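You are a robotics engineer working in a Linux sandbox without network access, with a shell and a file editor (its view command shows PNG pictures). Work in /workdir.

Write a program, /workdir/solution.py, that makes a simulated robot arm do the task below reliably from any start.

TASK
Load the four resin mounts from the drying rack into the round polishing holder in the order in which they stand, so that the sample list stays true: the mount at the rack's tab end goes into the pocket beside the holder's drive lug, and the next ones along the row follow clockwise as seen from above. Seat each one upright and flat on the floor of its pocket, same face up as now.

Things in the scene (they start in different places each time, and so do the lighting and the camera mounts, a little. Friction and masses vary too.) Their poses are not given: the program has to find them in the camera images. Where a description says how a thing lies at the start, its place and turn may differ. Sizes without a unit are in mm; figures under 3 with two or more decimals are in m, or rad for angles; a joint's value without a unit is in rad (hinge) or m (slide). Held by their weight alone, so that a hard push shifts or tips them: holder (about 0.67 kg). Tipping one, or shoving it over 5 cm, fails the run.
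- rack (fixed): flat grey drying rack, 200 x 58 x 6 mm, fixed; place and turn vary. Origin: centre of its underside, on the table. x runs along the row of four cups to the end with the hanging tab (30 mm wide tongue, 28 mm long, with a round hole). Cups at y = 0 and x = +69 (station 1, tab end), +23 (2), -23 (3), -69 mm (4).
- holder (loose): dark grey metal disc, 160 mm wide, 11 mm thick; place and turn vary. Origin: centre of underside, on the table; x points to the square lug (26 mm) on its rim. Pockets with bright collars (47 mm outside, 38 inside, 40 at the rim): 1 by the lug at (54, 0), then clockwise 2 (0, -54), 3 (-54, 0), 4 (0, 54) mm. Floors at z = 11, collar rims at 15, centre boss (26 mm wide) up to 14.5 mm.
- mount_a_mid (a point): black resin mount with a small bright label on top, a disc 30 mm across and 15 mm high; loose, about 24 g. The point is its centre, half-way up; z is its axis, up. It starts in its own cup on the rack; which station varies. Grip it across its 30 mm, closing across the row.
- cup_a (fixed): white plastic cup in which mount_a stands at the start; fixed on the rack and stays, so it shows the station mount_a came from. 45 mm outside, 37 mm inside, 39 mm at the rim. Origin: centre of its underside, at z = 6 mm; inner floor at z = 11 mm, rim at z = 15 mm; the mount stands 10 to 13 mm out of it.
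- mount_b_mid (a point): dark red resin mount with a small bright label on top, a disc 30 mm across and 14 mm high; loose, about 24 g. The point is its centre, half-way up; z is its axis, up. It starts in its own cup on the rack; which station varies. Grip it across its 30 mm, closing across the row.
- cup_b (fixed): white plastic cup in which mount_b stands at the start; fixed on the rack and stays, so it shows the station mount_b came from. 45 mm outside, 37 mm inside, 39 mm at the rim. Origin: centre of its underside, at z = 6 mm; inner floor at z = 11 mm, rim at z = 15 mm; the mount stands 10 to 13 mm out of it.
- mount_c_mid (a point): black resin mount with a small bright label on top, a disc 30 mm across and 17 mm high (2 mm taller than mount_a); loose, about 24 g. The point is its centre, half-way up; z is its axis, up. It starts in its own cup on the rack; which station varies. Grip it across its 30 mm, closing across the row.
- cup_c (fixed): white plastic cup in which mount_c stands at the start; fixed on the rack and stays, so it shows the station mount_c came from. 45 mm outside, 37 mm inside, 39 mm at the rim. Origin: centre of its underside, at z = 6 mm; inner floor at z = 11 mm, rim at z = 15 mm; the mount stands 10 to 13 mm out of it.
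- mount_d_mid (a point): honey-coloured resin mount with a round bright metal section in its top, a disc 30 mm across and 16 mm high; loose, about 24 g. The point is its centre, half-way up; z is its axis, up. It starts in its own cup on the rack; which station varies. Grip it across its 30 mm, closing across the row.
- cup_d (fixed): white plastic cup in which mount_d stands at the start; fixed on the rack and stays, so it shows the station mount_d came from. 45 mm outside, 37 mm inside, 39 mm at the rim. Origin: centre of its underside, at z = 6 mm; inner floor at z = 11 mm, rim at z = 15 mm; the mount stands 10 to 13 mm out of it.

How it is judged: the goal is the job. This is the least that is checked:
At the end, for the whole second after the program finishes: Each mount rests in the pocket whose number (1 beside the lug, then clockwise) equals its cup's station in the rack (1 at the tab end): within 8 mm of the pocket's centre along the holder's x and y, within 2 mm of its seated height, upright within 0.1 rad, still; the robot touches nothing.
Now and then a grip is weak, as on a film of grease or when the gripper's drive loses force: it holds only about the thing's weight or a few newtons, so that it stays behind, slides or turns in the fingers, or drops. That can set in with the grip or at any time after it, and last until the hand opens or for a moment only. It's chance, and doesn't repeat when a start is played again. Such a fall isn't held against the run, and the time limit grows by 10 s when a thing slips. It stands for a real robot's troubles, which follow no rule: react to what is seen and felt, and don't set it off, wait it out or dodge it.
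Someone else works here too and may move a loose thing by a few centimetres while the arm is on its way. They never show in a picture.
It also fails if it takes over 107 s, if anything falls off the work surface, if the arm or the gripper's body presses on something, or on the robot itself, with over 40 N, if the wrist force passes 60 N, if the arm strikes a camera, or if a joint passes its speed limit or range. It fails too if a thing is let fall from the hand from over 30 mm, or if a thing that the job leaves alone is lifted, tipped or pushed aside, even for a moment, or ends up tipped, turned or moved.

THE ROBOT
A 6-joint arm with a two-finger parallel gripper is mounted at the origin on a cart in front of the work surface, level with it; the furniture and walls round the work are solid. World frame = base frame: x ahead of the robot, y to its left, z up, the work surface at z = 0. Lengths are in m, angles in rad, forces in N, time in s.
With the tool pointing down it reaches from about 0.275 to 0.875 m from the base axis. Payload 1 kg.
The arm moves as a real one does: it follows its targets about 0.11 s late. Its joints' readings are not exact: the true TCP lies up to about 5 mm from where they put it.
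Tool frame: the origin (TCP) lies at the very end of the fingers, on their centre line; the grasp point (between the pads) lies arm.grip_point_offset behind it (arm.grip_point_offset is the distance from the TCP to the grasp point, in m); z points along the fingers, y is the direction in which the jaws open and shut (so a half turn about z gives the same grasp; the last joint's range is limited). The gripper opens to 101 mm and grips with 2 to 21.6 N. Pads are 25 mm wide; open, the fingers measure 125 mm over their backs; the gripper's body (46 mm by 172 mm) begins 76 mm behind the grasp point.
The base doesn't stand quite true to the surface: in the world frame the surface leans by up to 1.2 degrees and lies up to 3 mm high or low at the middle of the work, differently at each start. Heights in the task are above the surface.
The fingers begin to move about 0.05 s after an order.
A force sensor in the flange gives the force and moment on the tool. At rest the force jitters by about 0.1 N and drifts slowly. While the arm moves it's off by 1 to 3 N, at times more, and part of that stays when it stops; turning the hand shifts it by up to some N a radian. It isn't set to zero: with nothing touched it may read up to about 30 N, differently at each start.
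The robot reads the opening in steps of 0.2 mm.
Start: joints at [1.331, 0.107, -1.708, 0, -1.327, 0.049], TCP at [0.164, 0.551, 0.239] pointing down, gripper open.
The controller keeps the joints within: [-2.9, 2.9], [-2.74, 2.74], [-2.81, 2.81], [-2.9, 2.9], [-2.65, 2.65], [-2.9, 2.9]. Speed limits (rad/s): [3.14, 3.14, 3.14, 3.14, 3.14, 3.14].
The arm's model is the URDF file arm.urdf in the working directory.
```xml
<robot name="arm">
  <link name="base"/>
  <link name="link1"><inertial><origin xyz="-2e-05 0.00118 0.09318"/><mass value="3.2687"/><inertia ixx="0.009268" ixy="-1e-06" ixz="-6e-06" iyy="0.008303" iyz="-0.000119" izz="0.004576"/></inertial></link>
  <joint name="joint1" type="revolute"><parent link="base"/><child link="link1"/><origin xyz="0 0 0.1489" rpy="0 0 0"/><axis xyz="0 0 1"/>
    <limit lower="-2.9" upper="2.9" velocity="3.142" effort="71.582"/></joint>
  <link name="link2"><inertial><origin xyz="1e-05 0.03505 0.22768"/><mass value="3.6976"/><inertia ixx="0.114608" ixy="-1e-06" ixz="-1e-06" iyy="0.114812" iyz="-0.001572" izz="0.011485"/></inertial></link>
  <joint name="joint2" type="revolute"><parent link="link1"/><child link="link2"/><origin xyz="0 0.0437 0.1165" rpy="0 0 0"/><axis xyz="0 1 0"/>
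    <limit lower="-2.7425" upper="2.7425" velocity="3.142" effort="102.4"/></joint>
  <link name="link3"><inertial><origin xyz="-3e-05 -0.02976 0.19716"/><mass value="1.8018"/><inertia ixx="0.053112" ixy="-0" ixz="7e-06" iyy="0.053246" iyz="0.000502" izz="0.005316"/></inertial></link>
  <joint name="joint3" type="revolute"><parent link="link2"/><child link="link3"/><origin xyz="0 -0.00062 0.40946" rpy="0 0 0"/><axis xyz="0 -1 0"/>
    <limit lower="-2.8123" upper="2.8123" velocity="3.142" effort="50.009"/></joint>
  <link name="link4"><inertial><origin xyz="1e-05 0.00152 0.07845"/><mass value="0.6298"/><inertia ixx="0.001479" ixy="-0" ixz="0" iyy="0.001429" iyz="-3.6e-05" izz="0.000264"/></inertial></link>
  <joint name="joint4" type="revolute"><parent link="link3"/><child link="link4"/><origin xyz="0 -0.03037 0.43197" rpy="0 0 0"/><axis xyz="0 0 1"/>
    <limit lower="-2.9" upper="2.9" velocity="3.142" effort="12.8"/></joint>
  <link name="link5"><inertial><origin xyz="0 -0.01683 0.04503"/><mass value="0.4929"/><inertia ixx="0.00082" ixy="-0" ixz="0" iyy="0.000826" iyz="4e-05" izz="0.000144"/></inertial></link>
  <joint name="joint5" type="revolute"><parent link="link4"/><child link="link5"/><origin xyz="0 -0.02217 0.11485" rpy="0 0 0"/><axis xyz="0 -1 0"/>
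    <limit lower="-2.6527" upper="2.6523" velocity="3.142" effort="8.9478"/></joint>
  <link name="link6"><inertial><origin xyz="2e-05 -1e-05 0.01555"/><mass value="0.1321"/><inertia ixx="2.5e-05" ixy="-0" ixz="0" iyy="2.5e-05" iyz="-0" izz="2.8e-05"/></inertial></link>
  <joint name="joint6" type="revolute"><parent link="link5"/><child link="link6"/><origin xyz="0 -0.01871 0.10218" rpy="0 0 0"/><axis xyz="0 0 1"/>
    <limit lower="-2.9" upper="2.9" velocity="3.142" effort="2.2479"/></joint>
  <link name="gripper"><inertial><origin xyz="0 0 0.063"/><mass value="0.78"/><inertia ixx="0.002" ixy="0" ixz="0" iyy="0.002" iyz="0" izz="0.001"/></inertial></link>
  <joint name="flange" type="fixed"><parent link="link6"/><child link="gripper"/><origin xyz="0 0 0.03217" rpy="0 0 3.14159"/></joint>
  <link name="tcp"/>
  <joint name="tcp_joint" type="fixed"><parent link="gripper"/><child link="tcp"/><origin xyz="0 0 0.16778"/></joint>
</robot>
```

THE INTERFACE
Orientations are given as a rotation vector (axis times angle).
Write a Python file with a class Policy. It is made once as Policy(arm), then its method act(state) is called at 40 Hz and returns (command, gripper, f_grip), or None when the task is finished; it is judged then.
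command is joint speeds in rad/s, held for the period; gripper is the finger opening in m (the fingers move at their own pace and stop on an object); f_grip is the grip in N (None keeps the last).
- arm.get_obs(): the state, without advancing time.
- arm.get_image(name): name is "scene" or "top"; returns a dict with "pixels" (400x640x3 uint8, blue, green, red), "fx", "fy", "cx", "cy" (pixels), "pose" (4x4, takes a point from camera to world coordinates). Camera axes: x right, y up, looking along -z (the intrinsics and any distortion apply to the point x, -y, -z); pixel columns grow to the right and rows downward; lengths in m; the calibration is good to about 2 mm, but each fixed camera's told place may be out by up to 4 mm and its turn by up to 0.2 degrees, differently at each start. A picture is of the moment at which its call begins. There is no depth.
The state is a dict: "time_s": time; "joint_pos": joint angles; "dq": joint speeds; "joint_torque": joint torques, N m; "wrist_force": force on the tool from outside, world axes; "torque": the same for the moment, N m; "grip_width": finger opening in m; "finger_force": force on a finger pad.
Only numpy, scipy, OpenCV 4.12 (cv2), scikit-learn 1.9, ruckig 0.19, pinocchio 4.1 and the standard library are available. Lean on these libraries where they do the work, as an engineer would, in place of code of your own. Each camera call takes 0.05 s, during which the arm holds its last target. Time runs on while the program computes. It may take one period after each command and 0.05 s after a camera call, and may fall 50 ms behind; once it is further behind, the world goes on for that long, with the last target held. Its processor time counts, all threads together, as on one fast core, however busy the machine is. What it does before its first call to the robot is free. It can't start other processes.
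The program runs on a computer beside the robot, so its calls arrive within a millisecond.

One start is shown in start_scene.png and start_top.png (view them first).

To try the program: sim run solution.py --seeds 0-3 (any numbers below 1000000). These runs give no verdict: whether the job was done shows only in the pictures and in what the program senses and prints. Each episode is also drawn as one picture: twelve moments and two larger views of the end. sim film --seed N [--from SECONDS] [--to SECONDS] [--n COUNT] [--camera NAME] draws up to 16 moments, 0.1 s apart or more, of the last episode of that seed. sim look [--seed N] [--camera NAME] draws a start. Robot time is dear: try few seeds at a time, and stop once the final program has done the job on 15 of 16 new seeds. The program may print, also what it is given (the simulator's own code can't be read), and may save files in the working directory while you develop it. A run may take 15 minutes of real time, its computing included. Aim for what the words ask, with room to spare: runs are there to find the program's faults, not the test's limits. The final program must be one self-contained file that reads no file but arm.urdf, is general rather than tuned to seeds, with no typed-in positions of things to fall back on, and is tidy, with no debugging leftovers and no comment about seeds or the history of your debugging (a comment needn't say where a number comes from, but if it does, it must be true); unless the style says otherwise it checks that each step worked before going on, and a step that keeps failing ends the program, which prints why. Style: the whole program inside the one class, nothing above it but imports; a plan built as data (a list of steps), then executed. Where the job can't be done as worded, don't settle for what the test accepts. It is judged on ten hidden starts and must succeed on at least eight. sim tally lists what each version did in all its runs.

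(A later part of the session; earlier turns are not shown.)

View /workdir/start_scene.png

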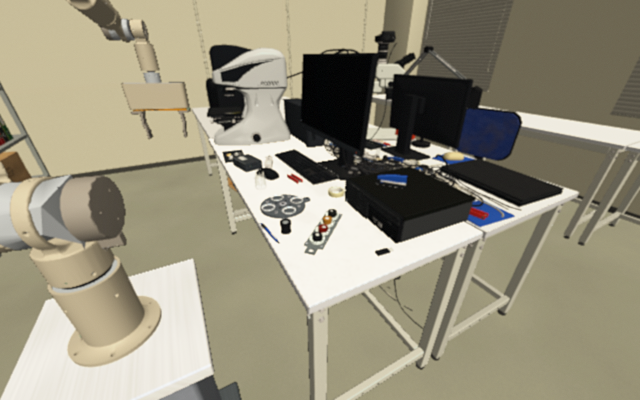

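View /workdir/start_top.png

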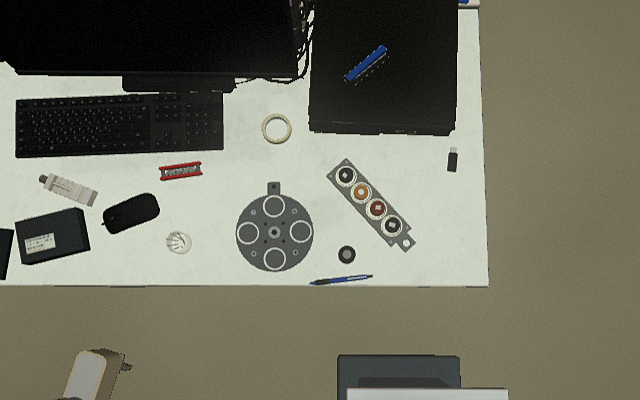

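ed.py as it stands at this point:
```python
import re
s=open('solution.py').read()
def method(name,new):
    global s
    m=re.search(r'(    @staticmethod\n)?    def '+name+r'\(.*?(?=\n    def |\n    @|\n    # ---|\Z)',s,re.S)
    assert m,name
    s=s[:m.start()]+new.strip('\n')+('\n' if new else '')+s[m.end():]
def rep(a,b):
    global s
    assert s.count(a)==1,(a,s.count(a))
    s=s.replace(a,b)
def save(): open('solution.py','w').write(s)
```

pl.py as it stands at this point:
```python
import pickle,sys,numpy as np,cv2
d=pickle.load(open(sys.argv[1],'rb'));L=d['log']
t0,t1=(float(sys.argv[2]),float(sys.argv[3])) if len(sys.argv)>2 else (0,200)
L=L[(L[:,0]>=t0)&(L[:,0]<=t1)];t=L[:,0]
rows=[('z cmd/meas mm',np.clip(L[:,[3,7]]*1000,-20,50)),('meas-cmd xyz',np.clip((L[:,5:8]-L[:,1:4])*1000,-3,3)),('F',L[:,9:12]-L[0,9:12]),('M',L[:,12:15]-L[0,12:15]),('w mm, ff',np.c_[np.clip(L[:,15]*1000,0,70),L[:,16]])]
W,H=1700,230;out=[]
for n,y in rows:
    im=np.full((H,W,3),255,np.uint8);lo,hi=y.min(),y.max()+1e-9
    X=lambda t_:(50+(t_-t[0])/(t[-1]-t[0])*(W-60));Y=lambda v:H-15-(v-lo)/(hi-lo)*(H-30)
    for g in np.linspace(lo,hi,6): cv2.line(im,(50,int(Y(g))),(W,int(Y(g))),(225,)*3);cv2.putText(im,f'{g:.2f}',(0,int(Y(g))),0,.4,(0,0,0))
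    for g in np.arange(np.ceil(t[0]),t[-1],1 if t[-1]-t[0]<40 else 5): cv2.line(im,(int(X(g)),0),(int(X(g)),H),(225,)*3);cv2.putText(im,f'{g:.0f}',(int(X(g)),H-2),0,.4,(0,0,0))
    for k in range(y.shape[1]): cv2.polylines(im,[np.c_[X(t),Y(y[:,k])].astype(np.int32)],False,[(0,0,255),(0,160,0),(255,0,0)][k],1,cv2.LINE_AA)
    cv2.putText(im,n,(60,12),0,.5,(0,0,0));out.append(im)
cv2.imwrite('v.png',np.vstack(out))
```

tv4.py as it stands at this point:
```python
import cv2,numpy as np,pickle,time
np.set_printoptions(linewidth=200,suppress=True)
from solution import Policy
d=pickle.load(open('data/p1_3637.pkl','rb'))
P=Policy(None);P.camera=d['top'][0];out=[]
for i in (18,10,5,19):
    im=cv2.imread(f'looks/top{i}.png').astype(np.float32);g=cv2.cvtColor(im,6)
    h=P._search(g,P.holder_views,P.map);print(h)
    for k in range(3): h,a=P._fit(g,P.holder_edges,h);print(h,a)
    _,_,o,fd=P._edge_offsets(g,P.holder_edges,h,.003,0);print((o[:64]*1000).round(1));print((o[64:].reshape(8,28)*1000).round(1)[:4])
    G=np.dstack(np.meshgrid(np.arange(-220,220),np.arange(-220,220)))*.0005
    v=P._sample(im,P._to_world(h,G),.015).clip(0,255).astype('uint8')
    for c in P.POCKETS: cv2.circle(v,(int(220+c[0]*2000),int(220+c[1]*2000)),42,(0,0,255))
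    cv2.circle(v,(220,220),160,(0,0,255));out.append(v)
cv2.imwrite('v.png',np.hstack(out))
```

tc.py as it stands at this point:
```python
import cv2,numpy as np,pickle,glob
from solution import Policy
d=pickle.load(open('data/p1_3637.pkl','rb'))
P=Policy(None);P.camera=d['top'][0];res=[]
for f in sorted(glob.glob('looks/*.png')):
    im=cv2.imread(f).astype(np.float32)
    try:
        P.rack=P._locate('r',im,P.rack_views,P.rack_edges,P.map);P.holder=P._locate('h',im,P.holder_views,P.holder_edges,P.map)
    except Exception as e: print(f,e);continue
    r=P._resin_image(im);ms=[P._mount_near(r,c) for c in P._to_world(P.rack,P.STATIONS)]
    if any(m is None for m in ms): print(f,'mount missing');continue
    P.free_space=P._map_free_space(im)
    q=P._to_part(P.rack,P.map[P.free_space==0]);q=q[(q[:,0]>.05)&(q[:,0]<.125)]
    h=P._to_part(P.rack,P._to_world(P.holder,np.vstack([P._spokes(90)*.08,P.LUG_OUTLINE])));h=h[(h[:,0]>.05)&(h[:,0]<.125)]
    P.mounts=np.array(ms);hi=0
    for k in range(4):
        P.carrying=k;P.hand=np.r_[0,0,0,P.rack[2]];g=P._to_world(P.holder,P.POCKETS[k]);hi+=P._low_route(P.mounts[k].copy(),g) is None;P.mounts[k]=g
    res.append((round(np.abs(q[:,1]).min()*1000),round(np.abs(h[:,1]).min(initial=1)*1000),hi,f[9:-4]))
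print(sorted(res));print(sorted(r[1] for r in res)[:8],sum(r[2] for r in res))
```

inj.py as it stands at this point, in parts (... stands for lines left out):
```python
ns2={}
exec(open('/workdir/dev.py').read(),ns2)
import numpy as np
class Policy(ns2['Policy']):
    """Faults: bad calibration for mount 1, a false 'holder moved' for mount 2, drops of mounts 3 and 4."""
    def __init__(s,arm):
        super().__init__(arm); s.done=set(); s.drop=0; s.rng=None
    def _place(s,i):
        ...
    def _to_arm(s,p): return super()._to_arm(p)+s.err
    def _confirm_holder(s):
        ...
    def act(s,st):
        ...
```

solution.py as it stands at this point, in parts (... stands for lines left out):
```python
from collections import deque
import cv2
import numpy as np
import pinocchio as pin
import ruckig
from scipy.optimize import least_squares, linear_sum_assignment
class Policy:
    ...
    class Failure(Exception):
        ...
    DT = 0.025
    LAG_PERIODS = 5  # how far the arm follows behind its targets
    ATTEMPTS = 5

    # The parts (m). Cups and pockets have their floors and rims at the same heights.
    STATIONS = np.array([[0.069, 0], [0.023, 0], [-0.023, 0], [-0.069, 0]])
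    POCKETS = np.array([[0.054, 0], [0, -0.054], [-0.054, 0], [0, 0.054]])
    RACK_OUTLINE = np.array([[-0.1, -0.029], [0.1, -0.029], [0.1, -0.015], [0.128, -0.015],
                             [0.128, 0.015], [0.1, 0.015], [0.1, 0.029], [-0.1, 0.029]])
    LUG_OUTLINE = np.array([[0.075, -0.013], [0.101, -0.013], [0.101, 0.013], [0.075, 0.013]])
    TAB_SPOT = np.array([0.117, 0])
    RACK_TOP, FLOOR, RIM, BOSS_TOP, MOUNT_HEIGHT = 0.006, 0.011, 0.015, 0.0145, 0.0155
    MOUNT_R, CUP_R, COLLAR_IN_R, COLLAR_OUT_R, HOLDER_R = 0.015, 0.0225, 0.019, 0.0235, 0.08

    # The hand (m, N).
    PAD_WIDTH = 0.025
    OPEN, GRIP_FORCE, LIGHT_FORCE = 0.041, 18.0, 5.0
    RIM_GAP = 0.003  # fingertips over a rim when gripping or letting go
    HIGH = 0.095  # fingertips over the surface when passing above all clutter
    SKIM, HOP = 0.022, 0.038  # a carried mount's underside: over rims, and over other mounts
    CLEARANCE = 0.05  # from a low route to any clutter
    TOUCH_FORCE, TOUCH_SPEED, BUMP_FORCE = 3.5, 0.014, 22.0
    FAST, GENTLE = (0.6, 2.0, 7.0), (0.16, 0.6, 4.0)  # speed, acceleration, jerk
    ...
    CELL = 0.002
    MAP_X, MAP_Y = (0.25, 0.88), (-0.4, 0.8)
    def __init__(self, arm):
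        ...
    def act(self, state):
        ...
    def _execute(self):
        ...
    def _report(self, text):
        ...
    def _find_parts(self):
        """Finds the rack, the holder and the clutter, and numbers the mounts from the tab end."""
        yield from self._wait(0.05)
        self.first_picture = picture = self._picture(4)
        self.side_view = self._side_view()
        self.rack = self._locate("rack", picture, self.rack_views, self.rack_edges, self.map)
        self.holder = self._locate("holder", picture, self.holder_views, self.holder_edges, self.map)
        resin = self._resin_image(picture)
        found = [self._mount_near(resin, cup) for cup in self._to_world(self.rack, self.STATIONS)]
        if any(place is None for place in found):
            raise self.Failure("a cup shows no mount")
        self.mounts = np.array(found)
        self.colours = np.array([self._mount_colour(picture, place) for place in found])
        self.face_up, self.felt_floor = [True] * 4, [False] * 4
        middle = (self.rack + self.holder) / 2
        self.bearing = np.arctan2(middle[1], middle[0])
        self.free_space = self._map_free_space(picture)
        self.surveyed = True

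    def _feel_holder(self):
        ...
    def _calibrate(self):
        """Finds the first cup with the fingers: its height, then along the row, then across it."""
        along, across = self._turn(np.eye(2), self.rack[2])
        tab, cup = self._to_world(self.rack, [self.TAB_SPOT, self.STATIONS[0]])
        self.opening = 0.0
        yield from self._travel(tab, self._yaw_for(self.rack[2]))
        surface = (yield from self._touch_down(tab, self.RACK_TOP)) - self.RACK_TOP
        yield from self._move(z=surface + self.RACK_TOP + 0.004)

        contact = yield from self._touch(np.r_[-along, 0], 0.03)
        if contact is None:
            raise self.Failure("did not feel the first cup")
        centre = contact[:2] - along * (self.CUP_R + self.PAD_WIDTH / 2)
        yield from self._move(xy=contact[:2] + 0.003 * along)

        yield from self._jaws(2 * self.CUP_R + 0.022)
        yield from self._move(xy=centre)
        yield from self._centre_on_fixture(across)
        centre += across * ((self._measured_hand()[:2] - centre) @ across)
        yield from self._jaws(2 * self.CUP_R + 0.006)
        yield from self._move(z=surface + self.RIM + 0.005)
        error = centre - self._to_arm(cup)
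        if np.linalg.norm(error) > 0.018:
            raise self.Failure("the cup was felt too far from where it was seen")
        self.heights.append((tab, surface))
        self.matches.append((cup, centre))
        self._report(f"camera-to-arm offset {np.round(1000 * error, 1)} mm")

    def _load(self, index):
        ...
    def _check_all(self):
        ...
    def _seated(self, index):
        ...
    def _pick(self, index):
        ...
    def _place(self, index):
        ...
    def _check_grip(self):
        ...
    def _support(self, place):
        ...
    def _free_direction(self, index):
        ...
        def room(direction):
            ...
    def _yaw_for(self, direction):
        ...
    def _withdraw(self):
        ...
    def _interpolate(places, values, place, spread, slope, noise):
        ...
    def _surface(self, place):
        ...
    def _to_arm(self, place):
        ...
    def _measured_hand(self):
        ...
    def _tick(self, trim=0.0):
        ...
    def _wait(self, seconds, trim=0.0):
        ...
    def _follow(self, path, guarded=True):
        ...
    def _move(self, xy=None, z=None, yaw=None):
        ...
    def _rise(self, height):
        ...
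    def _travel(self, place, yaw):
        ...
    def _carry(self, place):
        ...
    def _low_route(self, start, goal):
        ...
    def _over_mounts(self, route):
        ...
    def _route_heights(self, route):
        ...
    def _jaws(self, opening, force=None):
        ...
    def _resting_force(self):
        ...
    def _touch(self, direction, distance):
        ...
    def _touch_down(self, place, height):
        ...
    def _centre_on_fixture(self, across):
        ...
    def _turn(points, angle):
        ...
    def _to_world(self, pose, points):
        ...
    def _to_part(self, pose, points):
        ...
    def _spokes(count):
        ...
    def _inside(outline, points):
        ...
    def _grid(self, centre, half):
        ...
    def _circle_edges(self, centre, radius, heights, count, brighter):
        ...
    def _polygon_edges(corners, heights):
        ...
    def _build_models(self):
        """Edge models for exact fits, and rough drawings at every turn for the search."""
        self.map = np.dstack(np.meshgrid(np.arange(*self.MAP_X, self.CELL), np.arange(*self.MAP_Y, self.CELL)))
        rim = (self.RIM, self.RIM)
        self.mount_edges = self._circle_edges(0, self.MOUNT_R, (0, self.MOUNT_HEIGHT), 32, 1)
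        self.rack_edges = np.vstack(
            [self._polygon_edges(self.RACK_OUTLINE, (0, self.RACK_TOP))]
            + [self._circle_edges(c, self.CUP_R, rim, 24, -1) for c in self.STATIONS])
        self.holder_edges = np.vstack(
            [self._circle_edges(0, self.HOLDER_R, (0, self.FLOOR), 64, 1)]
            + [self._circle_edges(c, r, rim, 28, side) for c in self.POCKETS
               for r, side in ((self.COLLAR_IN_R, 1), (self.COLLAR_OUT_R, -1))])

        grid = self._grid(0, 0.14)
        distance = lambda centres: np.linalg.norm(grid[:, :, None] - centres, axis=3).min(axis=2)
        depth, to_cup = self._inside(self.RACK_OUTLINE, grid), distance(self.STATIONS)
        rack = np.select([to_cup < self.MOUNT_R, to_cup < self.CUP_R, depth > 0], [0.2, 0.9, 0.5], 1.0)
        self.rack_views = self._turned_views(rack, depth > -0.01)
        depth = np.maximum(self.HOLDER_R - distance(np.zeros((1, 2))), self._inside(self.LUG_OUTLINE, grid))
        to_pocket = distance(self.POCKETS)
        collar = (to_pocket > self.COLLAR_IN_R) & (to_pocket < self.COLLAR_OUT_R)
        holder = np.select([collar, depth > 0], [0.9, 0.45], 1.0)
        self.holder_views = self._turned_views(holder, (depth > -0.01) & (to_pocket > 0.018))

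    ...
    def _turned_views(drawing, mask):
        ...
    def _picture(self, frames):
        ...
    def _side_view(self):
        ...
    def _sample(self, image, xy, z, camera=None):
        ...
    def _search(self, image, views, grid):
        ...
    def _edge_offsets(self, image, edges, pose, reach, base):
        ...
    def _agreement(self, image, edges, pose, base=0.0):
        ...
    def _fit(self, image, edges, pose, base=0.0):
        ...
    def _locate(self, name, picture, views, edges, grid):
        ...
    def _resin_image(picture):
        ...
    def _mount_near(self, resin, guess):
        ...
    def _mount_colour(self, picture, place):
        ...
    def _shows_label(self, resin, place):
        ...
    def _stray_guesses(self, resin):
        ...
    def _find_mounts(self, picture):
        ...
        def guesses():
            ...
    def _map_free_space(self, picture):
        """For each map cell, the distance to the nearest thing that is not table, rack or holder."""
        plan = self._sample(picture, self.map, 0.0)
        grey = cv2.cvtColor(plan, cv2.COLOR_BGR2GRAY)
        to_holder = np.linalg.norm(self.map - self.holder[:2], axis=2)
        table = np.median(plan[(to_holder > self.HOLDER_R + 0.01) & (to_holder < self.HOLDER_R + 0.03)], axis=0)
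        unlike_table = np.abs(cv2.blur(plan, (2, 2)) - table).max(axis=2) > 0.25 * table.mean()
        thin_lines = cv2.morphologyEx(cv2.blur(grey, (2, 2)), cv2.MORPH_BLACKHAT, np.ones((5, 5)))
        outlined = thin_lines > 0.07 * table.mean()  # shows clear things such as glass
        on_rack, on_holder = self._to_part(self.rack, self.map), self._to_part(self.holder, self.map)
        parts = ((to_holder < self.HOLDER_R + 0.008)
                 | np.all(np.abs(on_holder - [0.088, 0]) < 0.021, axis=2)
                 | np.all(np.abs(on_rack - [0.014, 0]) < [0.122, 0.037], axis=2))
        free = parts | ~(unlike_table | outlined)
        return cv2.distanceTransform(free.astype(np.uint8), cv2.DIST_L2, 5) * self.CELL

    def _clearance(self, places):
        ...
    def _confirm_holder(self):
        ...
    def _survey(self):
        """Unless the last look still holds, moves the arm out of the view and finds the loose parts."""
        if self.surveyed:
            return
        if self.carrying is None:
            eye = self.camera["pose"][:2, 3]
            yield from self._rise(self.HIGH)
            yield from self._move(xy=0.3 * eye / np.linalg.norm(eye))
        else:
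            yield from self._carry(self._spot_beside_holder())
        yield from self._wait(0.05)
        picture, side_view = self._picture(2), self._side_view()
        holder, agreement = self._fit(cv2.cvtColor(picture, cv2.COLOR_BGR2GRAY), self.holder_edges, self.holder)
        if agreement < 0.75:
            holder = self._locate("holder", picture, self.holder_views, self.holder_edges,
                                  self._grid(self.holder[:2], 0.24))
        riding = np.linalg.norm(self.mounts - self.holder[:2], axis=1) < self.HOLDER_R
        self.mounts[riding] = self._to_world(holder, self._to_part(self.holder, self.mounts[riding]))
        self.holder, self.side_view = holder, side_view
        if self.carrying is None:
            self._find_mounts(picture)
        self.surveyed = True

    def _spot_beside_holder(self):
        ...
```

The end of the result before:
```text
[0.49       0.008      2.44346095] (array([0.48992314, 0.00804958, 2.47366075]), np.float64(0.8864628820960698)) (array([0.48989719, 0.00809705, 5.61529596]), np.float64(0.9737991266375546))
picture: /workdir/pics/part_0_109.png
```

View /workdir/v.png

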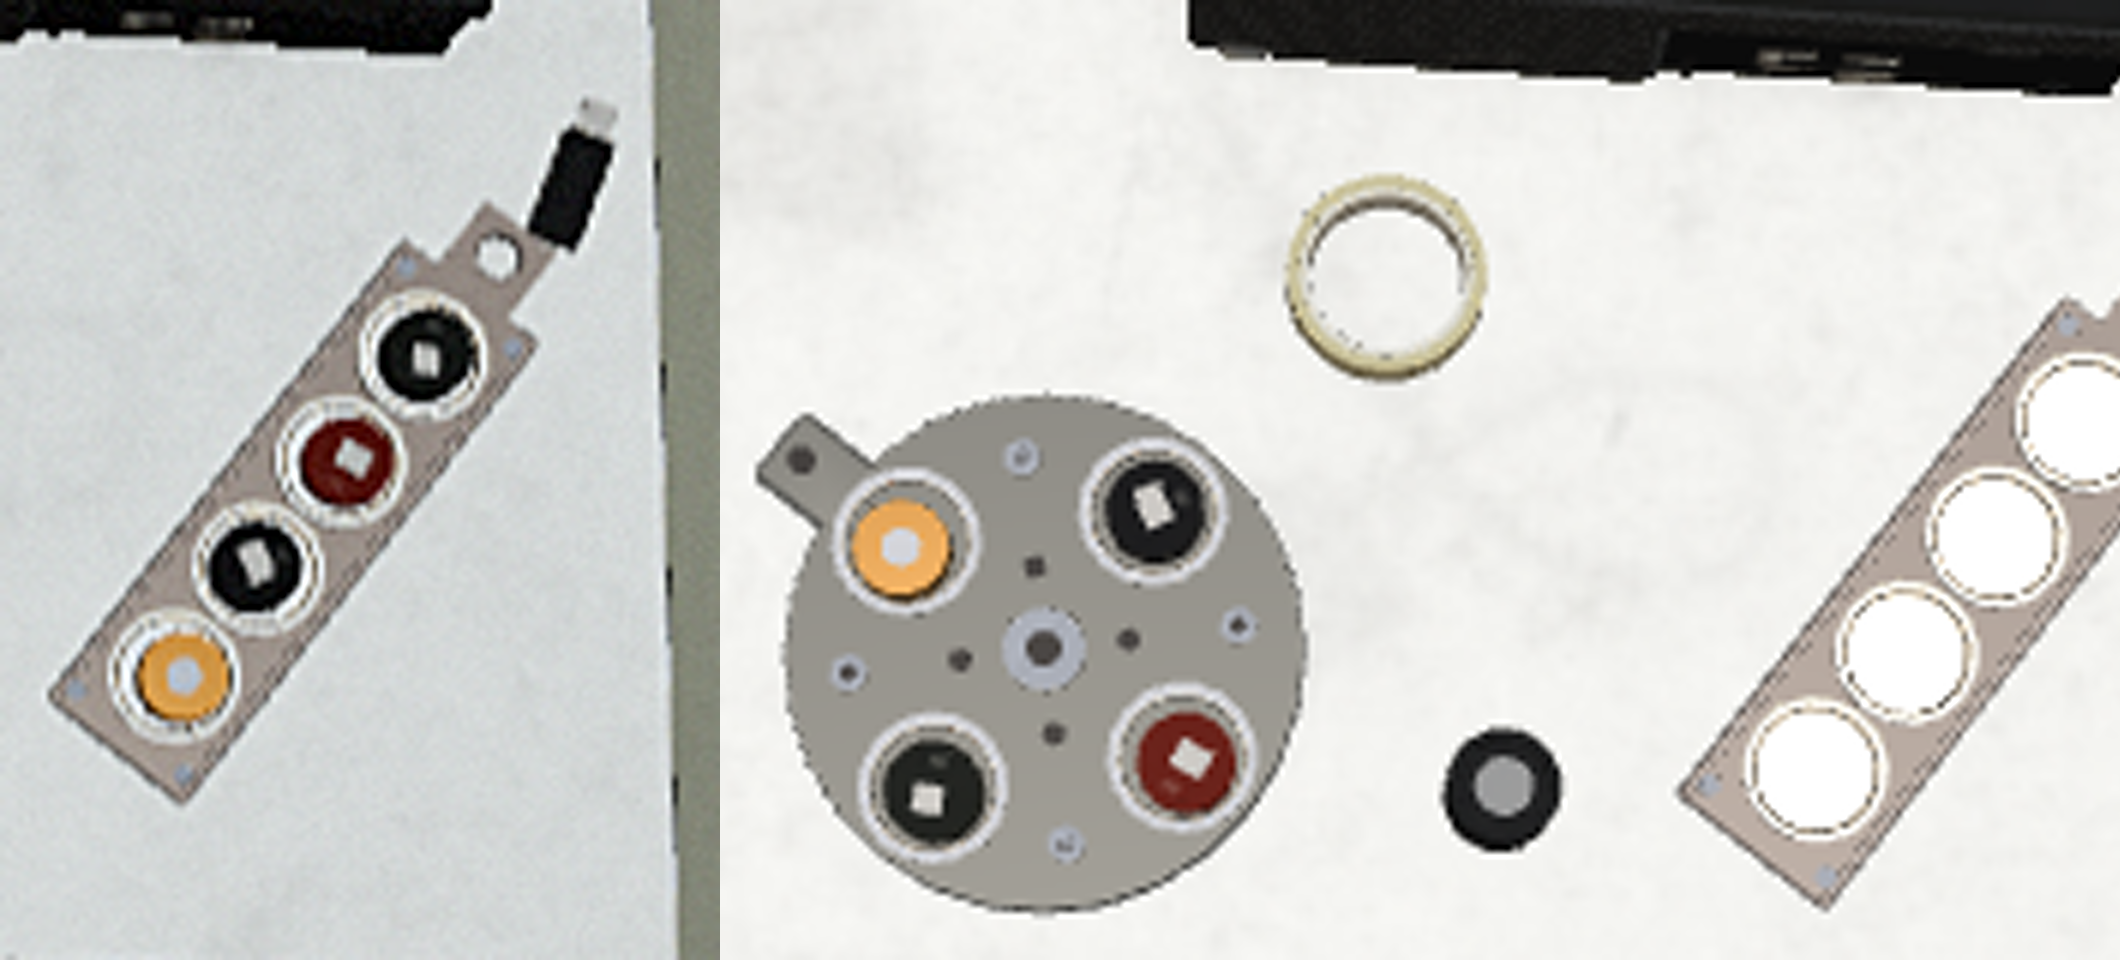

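```bash
cd /workdir; cp solution.py v6.bak; cat > e8.py <<'E'
import ed
from ed import method,rep
method('_locate','''
    def _locate(self, name, picture, views, edges, symmetry, grid):
        """Finds a part. Only its tab or lug breaks its symmetry, so each look-alike turn is tested."""
        grey = cv2.cvtColor(picture, cv2.COLOR_BGR2GRAY)
        pose, _ = self._fit(grey, edges, self._search(grey, views, grid))
        turns = [pose + [0, 0, 2 * np.pi * k / symmetry] for k in range(symmetry)]
        agreements = [self._agreement(grey, edges, turn) for turn in turns]
        second, best = sorted(agreements)[-2:]
        if best < 0.55:
            raise self.Failure(f"cannot make out the {name}")
        if best - second < 0.015:
            raise self.Failure(f"cannot tell which way the {name} points")
        return self._fit(grey, edges, turns[np.argmax(agreements)])[0]
''')
rep("self.rack_edges, self.map)","self.rack_edges, 2, self.map)")
rep("self.holder_edges, self.map)","self.holder_edges, 4, self.map)")
rep("self.holder_views, self.holder_edges,\n","self.holder_views, self.holder_edges, 4,\n")
rep("""(0, self.FLOOR), 64, 1)]
""","""(0, self.FLOOR), 64, 1),
             self._polygon_edges(self.LUG_OUTLINE, (0, self.FLOOR))]
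""")
rep("    TAB_SPOT = np.array([0.117, 0])\n","    TAB_END = np.array([0.128, 0])\n")
rep("""        tab, cup = self._to_world(self.rack, [self.TAB_SPOT, self.STATIONS[0]])
""","""        tab_end, cup = self._to_world(self.rack, [self.TAB_END, self.STATIONS[0]])
        tab = tab_end - along * (0.011 if self._clearance(tab_end) > 0.02 else 0.017)
""")
ed.save()
E
python3 e8.py; for s in $(seq 50 79); do p=$(sim look --seed $s --camera top | awk '{print $2}'); cp $p looks/top$s.png; done
cat > to.py <<'E'
import cv2,numpy as np,pickle,glob
from solution import Policy
P=Policy(None);cam=pickle.load(open('data/p1_3637.pkl','rb'))['top'][0];out=[];M=[]
for f in sorted(glob.glob('looks/*.png')):
    im=cv2.imread(f).astype(np.float32);g=cv2.cvtColor(im,6);P.camera=cam
    h=P._fit(g,P.holder_edges,P._search(g,P.holder_views,P.map))[0]
    # the look pictures come without a pose: fit the borrowed camera's height
    def at(k):
        c=dict(cam);c['pose']=cam['pose'].copy();c['pose'][:3,3]=np.r_[h[:2],0]+(cam['pose'][:3,3]-np.r_[h[:2],0])*k;return c
    def ag(k): P.camera=at(k);return P._agreement(g,P.holder_edges,h)
    P.camera=at(max(np.arange(.97,1.04,.01),key=ag))
    try: r=P._locate('r',im,P.rack_views,P.rack_edges,2,P.map);h=P._locate('h',im,P.holder_views,P.holder_edges,4,P.map)
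    except Exception as e: print(f,e);continue
    M.append((P._agreement(g,P.rack_edges,r)-P._agreement(g,P.rack_edges,r+[0,0,np.pi]),P._agreement(g,P.holder_edges,h)-max(P._agreement(g,P.holder_edges,h+[0,0,k*np.pi/2]) for k in (1,2,3))))
    G=np.dstack(np.meshgrid(np.arange(40,150),np.arange(-35,35)))*.001
    out.append(np.vstack([P._sample(im,P._to_world(r,G),.006),P._sample(im,P._to_world(h,G),.011)]))
M=np.array(M);print(len(M),np.sort(M,0)[:4].round(3),np.median(M,0))
while len(out)%14: out.append(out[0]*0)
cv2.imwrite('v.png',np.vstack([np.hstack(out[i:i+14]) for i in range(0,len(out),14)]).clip(0,255).astype('uint8'))
E
python3 to.py
```

View /workdir/v.png

```text
92 [[0.052 0.016]
 [0.07  0.016]
 [0.074 0.019]
 [0.079 0.019]] [0.10917031 0.03246753]
```

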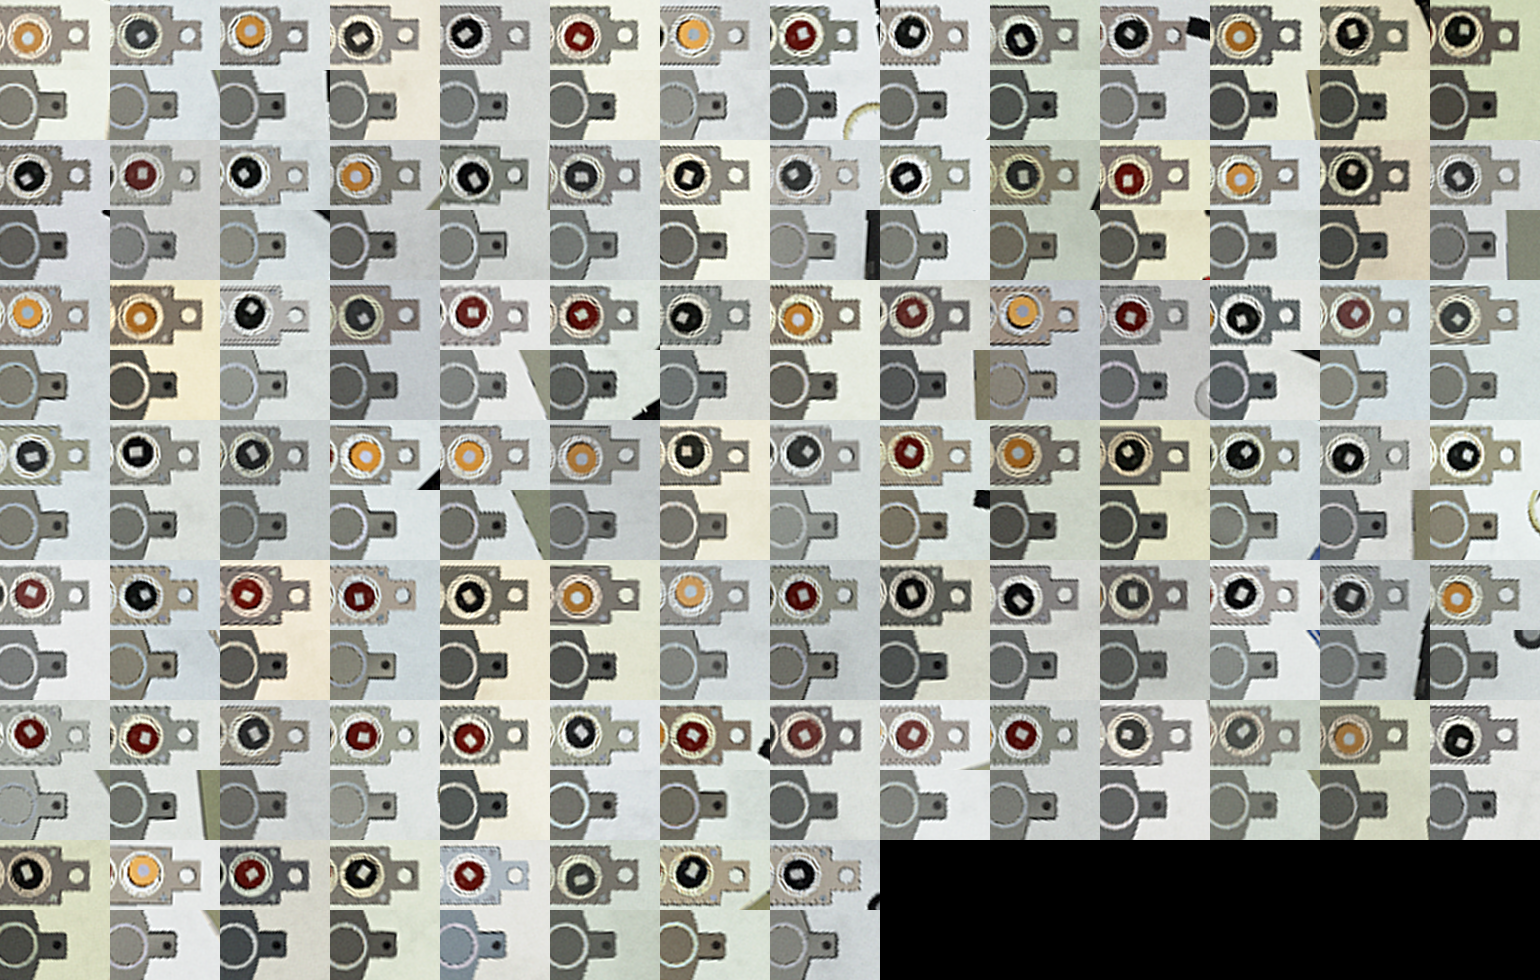

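```bash
cd /workdir; python3 - <<'E'
import cv2,numpy as np,pickle,glob
from solution import Policy
P=Policy(None)
for f in glob.glob('logs/*.pkl')[:6]:
    d=pickle.load(open(f,'rb'));P.camera=d['camera'];g=cv2.cvtColor(d['pics'][-1][1].astype(np.float32),6)
    _,_,o,fd=P._edge_offsets(g,P.holder_edges[64:84],d['holder'],.007,0);print((np.median(o.reshape(4,5),1)*1000).round(1))
E
sed -i 's/0.101, -0.013\], \[0.101, 0.013/0.105, -0.013], [0.105, 0.013/; s/\[\[0.075, -0.013\]/[[0.079, -0.013]/; s/\[0.075, 0.013\]\]/[0.079, 0.013]]/; s/on_holder - \[0.088, 0\]/on_holder - [0.092, 0]/' solution.py; grep -n "LUG_OUTLINE =\|0.092" solution.py
sed -i 's/    M.append((/    A.append((round(P._agreement(g,P.holder_edges,h),2),round(P._agreement(g,P.rack_edges,r),2),round(P._fit(g,P.holder_edges,h+[.015,.01,.1])[1],2),f));M.append((/; s/M=\[\]/M=[];A=[]/' to.py; echo "print(sorted(A)[:5],min(a[1] for a in A),sorted(a[2] for a in A)[-5:])" >> to.py; python3 to.py
```

```text
[ 0.3  4.3 -0.2 -4.5]
[-0.2  3.5 -0.2 -4. ]
[ 0.3  5.3  0.  -1.2]
[-1.   4.5 -0.5 -0.7]
[ 0.5  4.8  0.3 -0.7]
[ 1.   4.8  0.3 -4.2]
34:    LUG_OUTLINE = np.array([[0.079, -0.013], [0.105, -0.013], [0.105, 0.013], [0.079, 0.013]])
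737:                 | np.all(np.abs(on_holder - [0.092, 0]) < 0.021, axis=2)
92 [[0.057 0.026]
 [0.07  0.026]
 [0.074 0.026]
 [0.074 0.029]] [0.10917031 0.03571429]
[(np.float64(0.87), np.float64(0.94), np.float64(0.12), 'looks/top61.png'), (np.float64(0.94), np.float64(0.92), np.float64(0.14), 'looks/top51.png'), (np.float64(0.95), np.float64(0.89), np.float64(0.15), 'looks/top75.png'), (np.float64(0.96), np.float64(0.86), np.float64(0.16), 'looks/top24.png'), (np.float64(0.96), np.float64(0.89), np.float64(0.14), 'looks/top31.png')] 0.86 [np.float64(0.2), np.float64(0.2), np.float64(0.2), np.float64(0.2), np.float64(0.22)]
```

```bash
cd /workdir; sed -i 's/best - second < 0.015/best - second < 0.01/' solution.py
F='load mount .: done\|parts: done\|height: done\|rack: done\|printed\|drawn'
sim run solution.py --seeds 109 | grep -v "$F";  sim run solution.py --seeds 200-207 | grep -v "$F"
cat > mont.py <<'E'
import cv2,numpy as np,glob,sys,subprocess,os
out=[]
for s in sys.argv[1:]:
    p=subprocess.run(['sim','look','--seed',s,'--camera','top'],capture_output=True,text=True).stdout.split()[1]
    a=cv2.imread(p);b=cv2.imread(max(glob.glob(f'pics/film_*_{s}.png'),key=os.path.getmtime))[675:,:600]
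    a=cv2.resize(a[115:305,150:500],(525,285),interpolation=cv2.INTER_CUBIC)
    k=b.shape[0]/400;x0=300-170*k
    b=cv2.resize(b[int(115*k):int(305*k),int(x0):int(x0+350*k)],(525,285),interpolation=cv2.INTER_CUBIC)
    cv2.putText(a,s,(5,20),0,.7,(0,0,255),2);out.append(np.hstack([a,b]))
if len(out)%2: out.append(out[0]*0)
cv2.imwrite('v.png',np.vstack([np.hstack(out[i:i+2]) for i in range(0,len(out),2)]))
E
python3 mont.py $(seq 200 207) 109
```

View /workdir/v.png

```text
seed 109: ran (45.64 s, 0.62 s of it while the program computed)
  peaks (forces smoothed over 0.04 s; joint_speed as a share of its limit): {'wrist_N': 7.25, 'joint_speed': 0.35}
      14.0 s  calibrate on the rack: the jaws did not close on the first cup
      21.4 s  calibrate on the rack: the jaws did not close on the first cup
      28.8 s  calibrate on the rack: the jaws did not close on the first cup
      36.1 s  calibrate on the rack: the jaws did not close on the first cup
      43.6 s  calibrate on the rack: the jaws did not close on the first cup
      44.3 s  stopping: could not calibrate on the rack in 5 attempts
1 run
seed 200: ran (56.79 s, 0.62 s of it while the program computed)
  peaks (forces smoothed over 0.04 s; joint_speed as a share of its limit): {'wrist_N': 6.44, 'joint_speed': 0.52}
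      14.4 s  camera-to-arm offset [0.4 1. ] mm
      22.8 s  seen 1.3 mm off centre
      33.8 s  seen 1.2 mm off centre
      44.6 s  seen 1.2 mm off centre
      55.1 s  seen 1.7 mm off centre
      55.3 s  check the holder: done
seed 201: ran (59.28 s, 0.56 s of it while the program computed)
  peaks (forces smoothed over 0.04 s; joint_speed as a share of its limit): {'wrist_N': 5.5, 'joint_speed': 0.47}
      15.0 s  camera-to-arm offset [ 0.1 -7.1] mm
      24.6 s  seen 1.2 mm off centre
      36.4 s  seen 0.9 mm off centre
      47.7 s  seen 1.5 mm off centre
      57.6 s  seen 0.8 mm off centre
      57.8 s  check the holder: done
seed 202: ran (57.53 s, 0.57 s of it while the program computed)
  peaks (forces smoothed over 0.04 s; joint_speed as a share of its limit): {'wrist_N': 5.57, 'joint_speed': 0.52}
      14.7 s  camera-to-arm offset [-2.2 -3.2] mm
      24.2 s  seen 2.2 mm off centre
      34.7 s  seen 1.7 mm off centre
      45.4 s  seen 0.4 mm off centre
      55.6 s  seen 2.0 mm off centre
      56.1 s  check the holder: done
seed 203: ran (57.83 s, 0.58 s of it while the program computed)
  peaks (forces smoothed over 0.04 s; joint_speed as a share of its limit): {'wrist_N': 5.87, 'joint_speed': 0.45}; upsets: ['holder was moved 23 mm at 2.6 s']
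       4.1 s  feel the holder's height: the holder has been moved
      17.5 s  camera-to-arm offset [ 0.9 -8.7] mm
      25.3 s  seen 0.7 mm off centre
      35.5 s  seen 1.8 mm off centre
      46.0 s  seen 2.1 mm off centre
      56.2 s  seen 1.2 mm off centre
      56.4 s  check the holder: done
seed 204: ran (56.66 s, 0.46 s of it while the program computed)
  peaks (forces smoothed over 0.04 s; joint_speed as a share of its limit): {'wrist_N': 6.65, 'joint_speed': 0.58}
      14.2 s  camera-to-arm offset [-3.3  2.4] mm
      22.8 s  seen 0.6 mm off centre
      33.8 s  seen 1.4 mm off centre
      44.4 s  seen 1.0 mm off centre
      55.0 s  seen 0.6 mm off centre
      55.2 s  check the holder: done
seed 205: ran (64.91 s, 0.61 s of it while the program computed)
  peaks (forces smoothed over 0.04 s; joint_speed as a share of its limit): {'wrist_N': 6.29, 'joint_speed': 0.54}; upsets: ['holder was moved 21 mm at 2.0 s']
       3.5 s  feel the holder's height: the holder has been moved
      17.4 s  camera-to-arm offset [ 0.6 -2.8] mm
      26.2 s  seen 0.1 mm off centre
      36.5 s  seen 0.8 mm off centre
      46.6 s  seen 1.4 mm off centre
      50.4 s  load mount 4: poor grip (29.5 mm, 8.6 N)
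      63.3 s  seen 0.5 mm off centre
      63.5 s  check the holder: done
seed 206: ran (57.48 s, 0.51 s of it while the program computed)
  peaks (forces smoothed over 0.04 s; joint_speed as a share of its limit): {'wrist_N': 5.75, 'joint_speed': 0.45}; upsets: ['holder was moved 22 mm at 2.2 s']
       3.6 s  feel the holder's height: the holder has been moved
      17.3 s  camera-to-arm offset [ 0.9 -3.4] mm
      25.3 s  seen 1.6 mm off centre
      34.9 s  seen 2.6 mm off centre
      45.0 s  seen 1.6 mm off centre
      55.8 s  seen 0.4 mm off centre
      56.0 s  check the holder: done
seed 207: ran (58.58 s, 0.63 s of it while the program computed)
  peaks (forces smoothed over 0.04 s; joint_speed as a share of its limit): {'wrist_N': 7.33, 'joint_speed': 0.45}; upsets: ['holder was moved 16 mm at 1.9 s']
       3.5 s  feel the holder's height: the holder has been moved
      17.7 s  camera-to-arm offset [ 6.8 -1.7] mm
      27.2 s  seen 1.4 mm off centre
      38.0 s  seen 1.5 mm off centre
      47.7 s  seen 0.3 mm off centre
      56.9 s  seen 1.1 mm off centre
      57.1 s  check the holder: done
8 run
```

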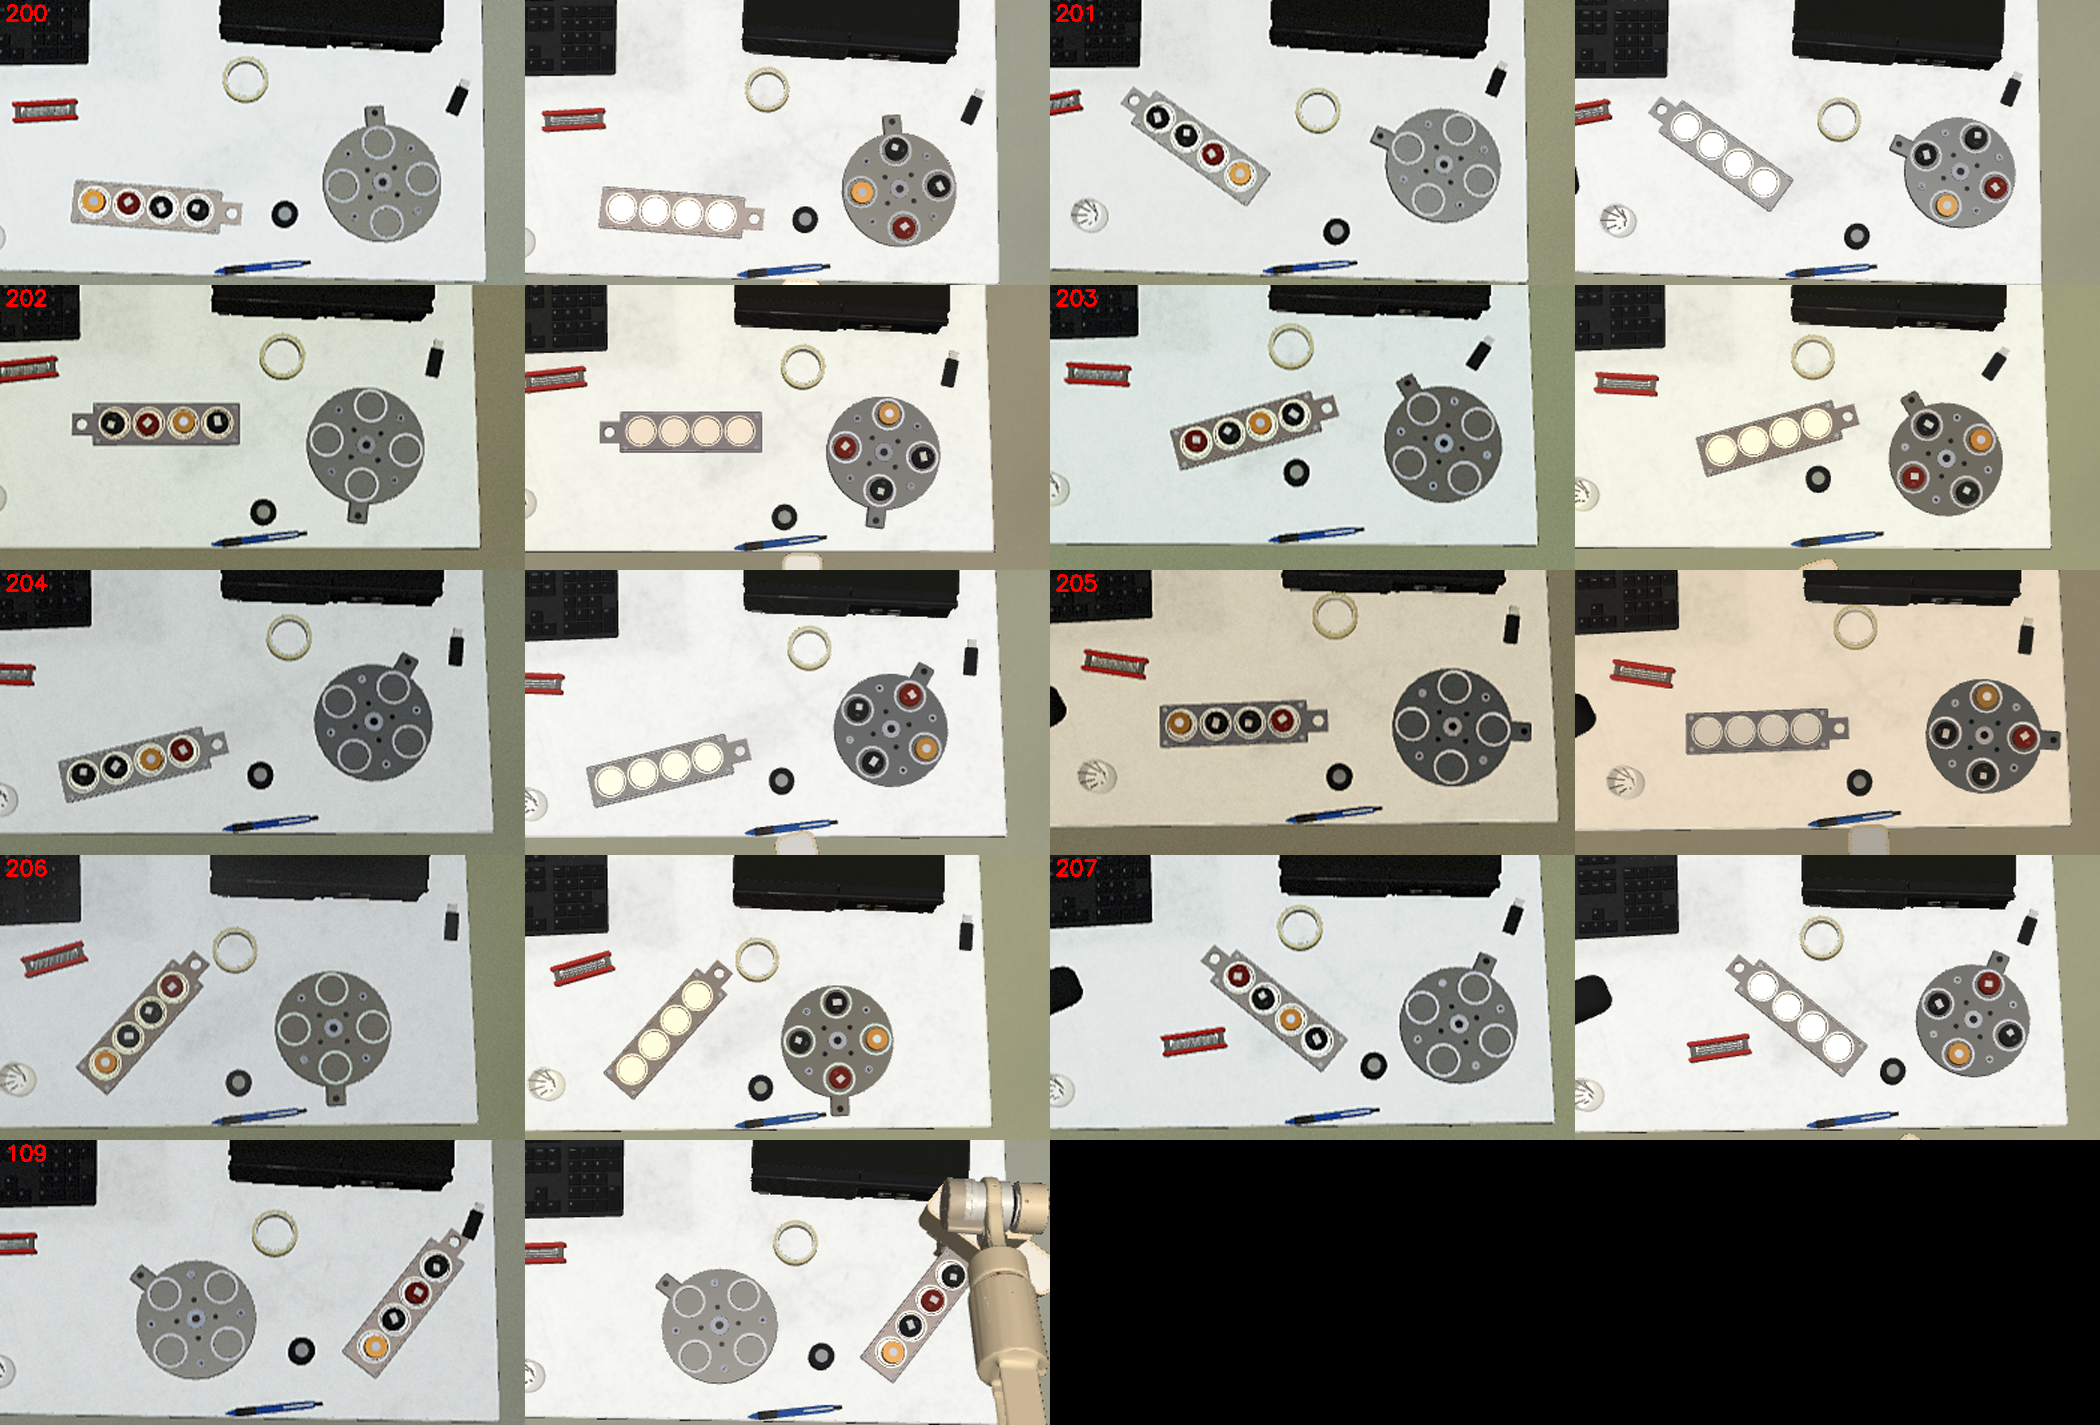

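```bash
cd /workdir; cat > d1.py <<'E'
ns2={}
exec(open('/workdir/dev.py').read(),ns2)
class Policy(ns2['Policy']):
    ATTEMPTS=1
E
sim run d1.py --seeds 109; f=$(ls -t logs/*.pkl|head -1); python3 pl.py $f 3 16; python3 -c "
import pickle,numpy as np
d=pickle.load(open('$f','rb'));L=d['log'];r=d['rack'];print(r,d['heights'])
R=np.array([[np.cos(r[2]),-np.sin(r[2])],[np.sin(r[2]),np.cos(r[2])]])
for i in range(np.searchsorted(L[:,0],8),len(L),12): print(L[i,0].round(1),((L[i,5:7]-r[:2])@R*1000).round(1),(L[i,7]*1000).round(1),(L[i,15]*1000).round(1))"
```

View /workdir/v.png

```text
seed 109: ran (15.92 s, 0.47 s of it while the program computed)
  peaks (forces smoothed over 0.04 s; joint_speed as a share of its limit): {'wrist_N': 6.5, 'joint_speed': 0.35}
  printed:
       0.1 s  find the parts: done
       5.8 s  feel the holder's height: done
      13.9 s  calibrate on the rack: the jaws did not close on the first cup
      14.6 s  stopping: could not calibrate on the rack in 1 attempts
    logs/3.280.pkl
seed 109 drawn, picture: /workdir/pics/film_49_109.png
1 run
[ 0.50331261 -0.01081531  5.62558407] [(array([0.48068704, 0.26888923]), np.float64(0.001438741778212722))]
8.0 [109.8   0.2] 95.8 0.4
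8.3 [110.    0.6] 54.0 0.4
8.6 [109.6   0.2] 21.8 0.4
8.9 [110.8   0.7] 22.9 0.4
9.2 [111.    0.3] 18.6 0.4
9.5 [111.1   0.3] 16.5 0.4
9.8 [109.5  -0.7] 18.7 0.4
10.1 [109.5  -0.8] 20.0 0.4
10.4 [ 1.057e+02 -1.000e-01] 20.7 0.4
10.7 [101.5   0.2] 20.7 0.4
11.0 [97.4  0.1] 20.6 0.4
11.3 [96.5  0.2] 21.0 0.4
11.6 [96.8  0.2] 20.6 0.4
11.9 [97.8  0.4] 20.2 37.1
12.2 [98.9  0.2] 20.4 66.6
12.5 [96.7 -0.1] 20.8 67.0
12.8 [62.5  0.3] 20.8 67.0
13.1 [61.5  1.2] 21.2 41.3
13.4 [62.4 -1.3] 22.7 29.3
13.7 [60.3 -1.8] 19.2 59.1
14.0 [60.7 -2. ] 19.3 67.0
14.3 [59.4 -2.7] 45.2 67.0
14.6 [62.7 -0.1] 96.4 67.0
```

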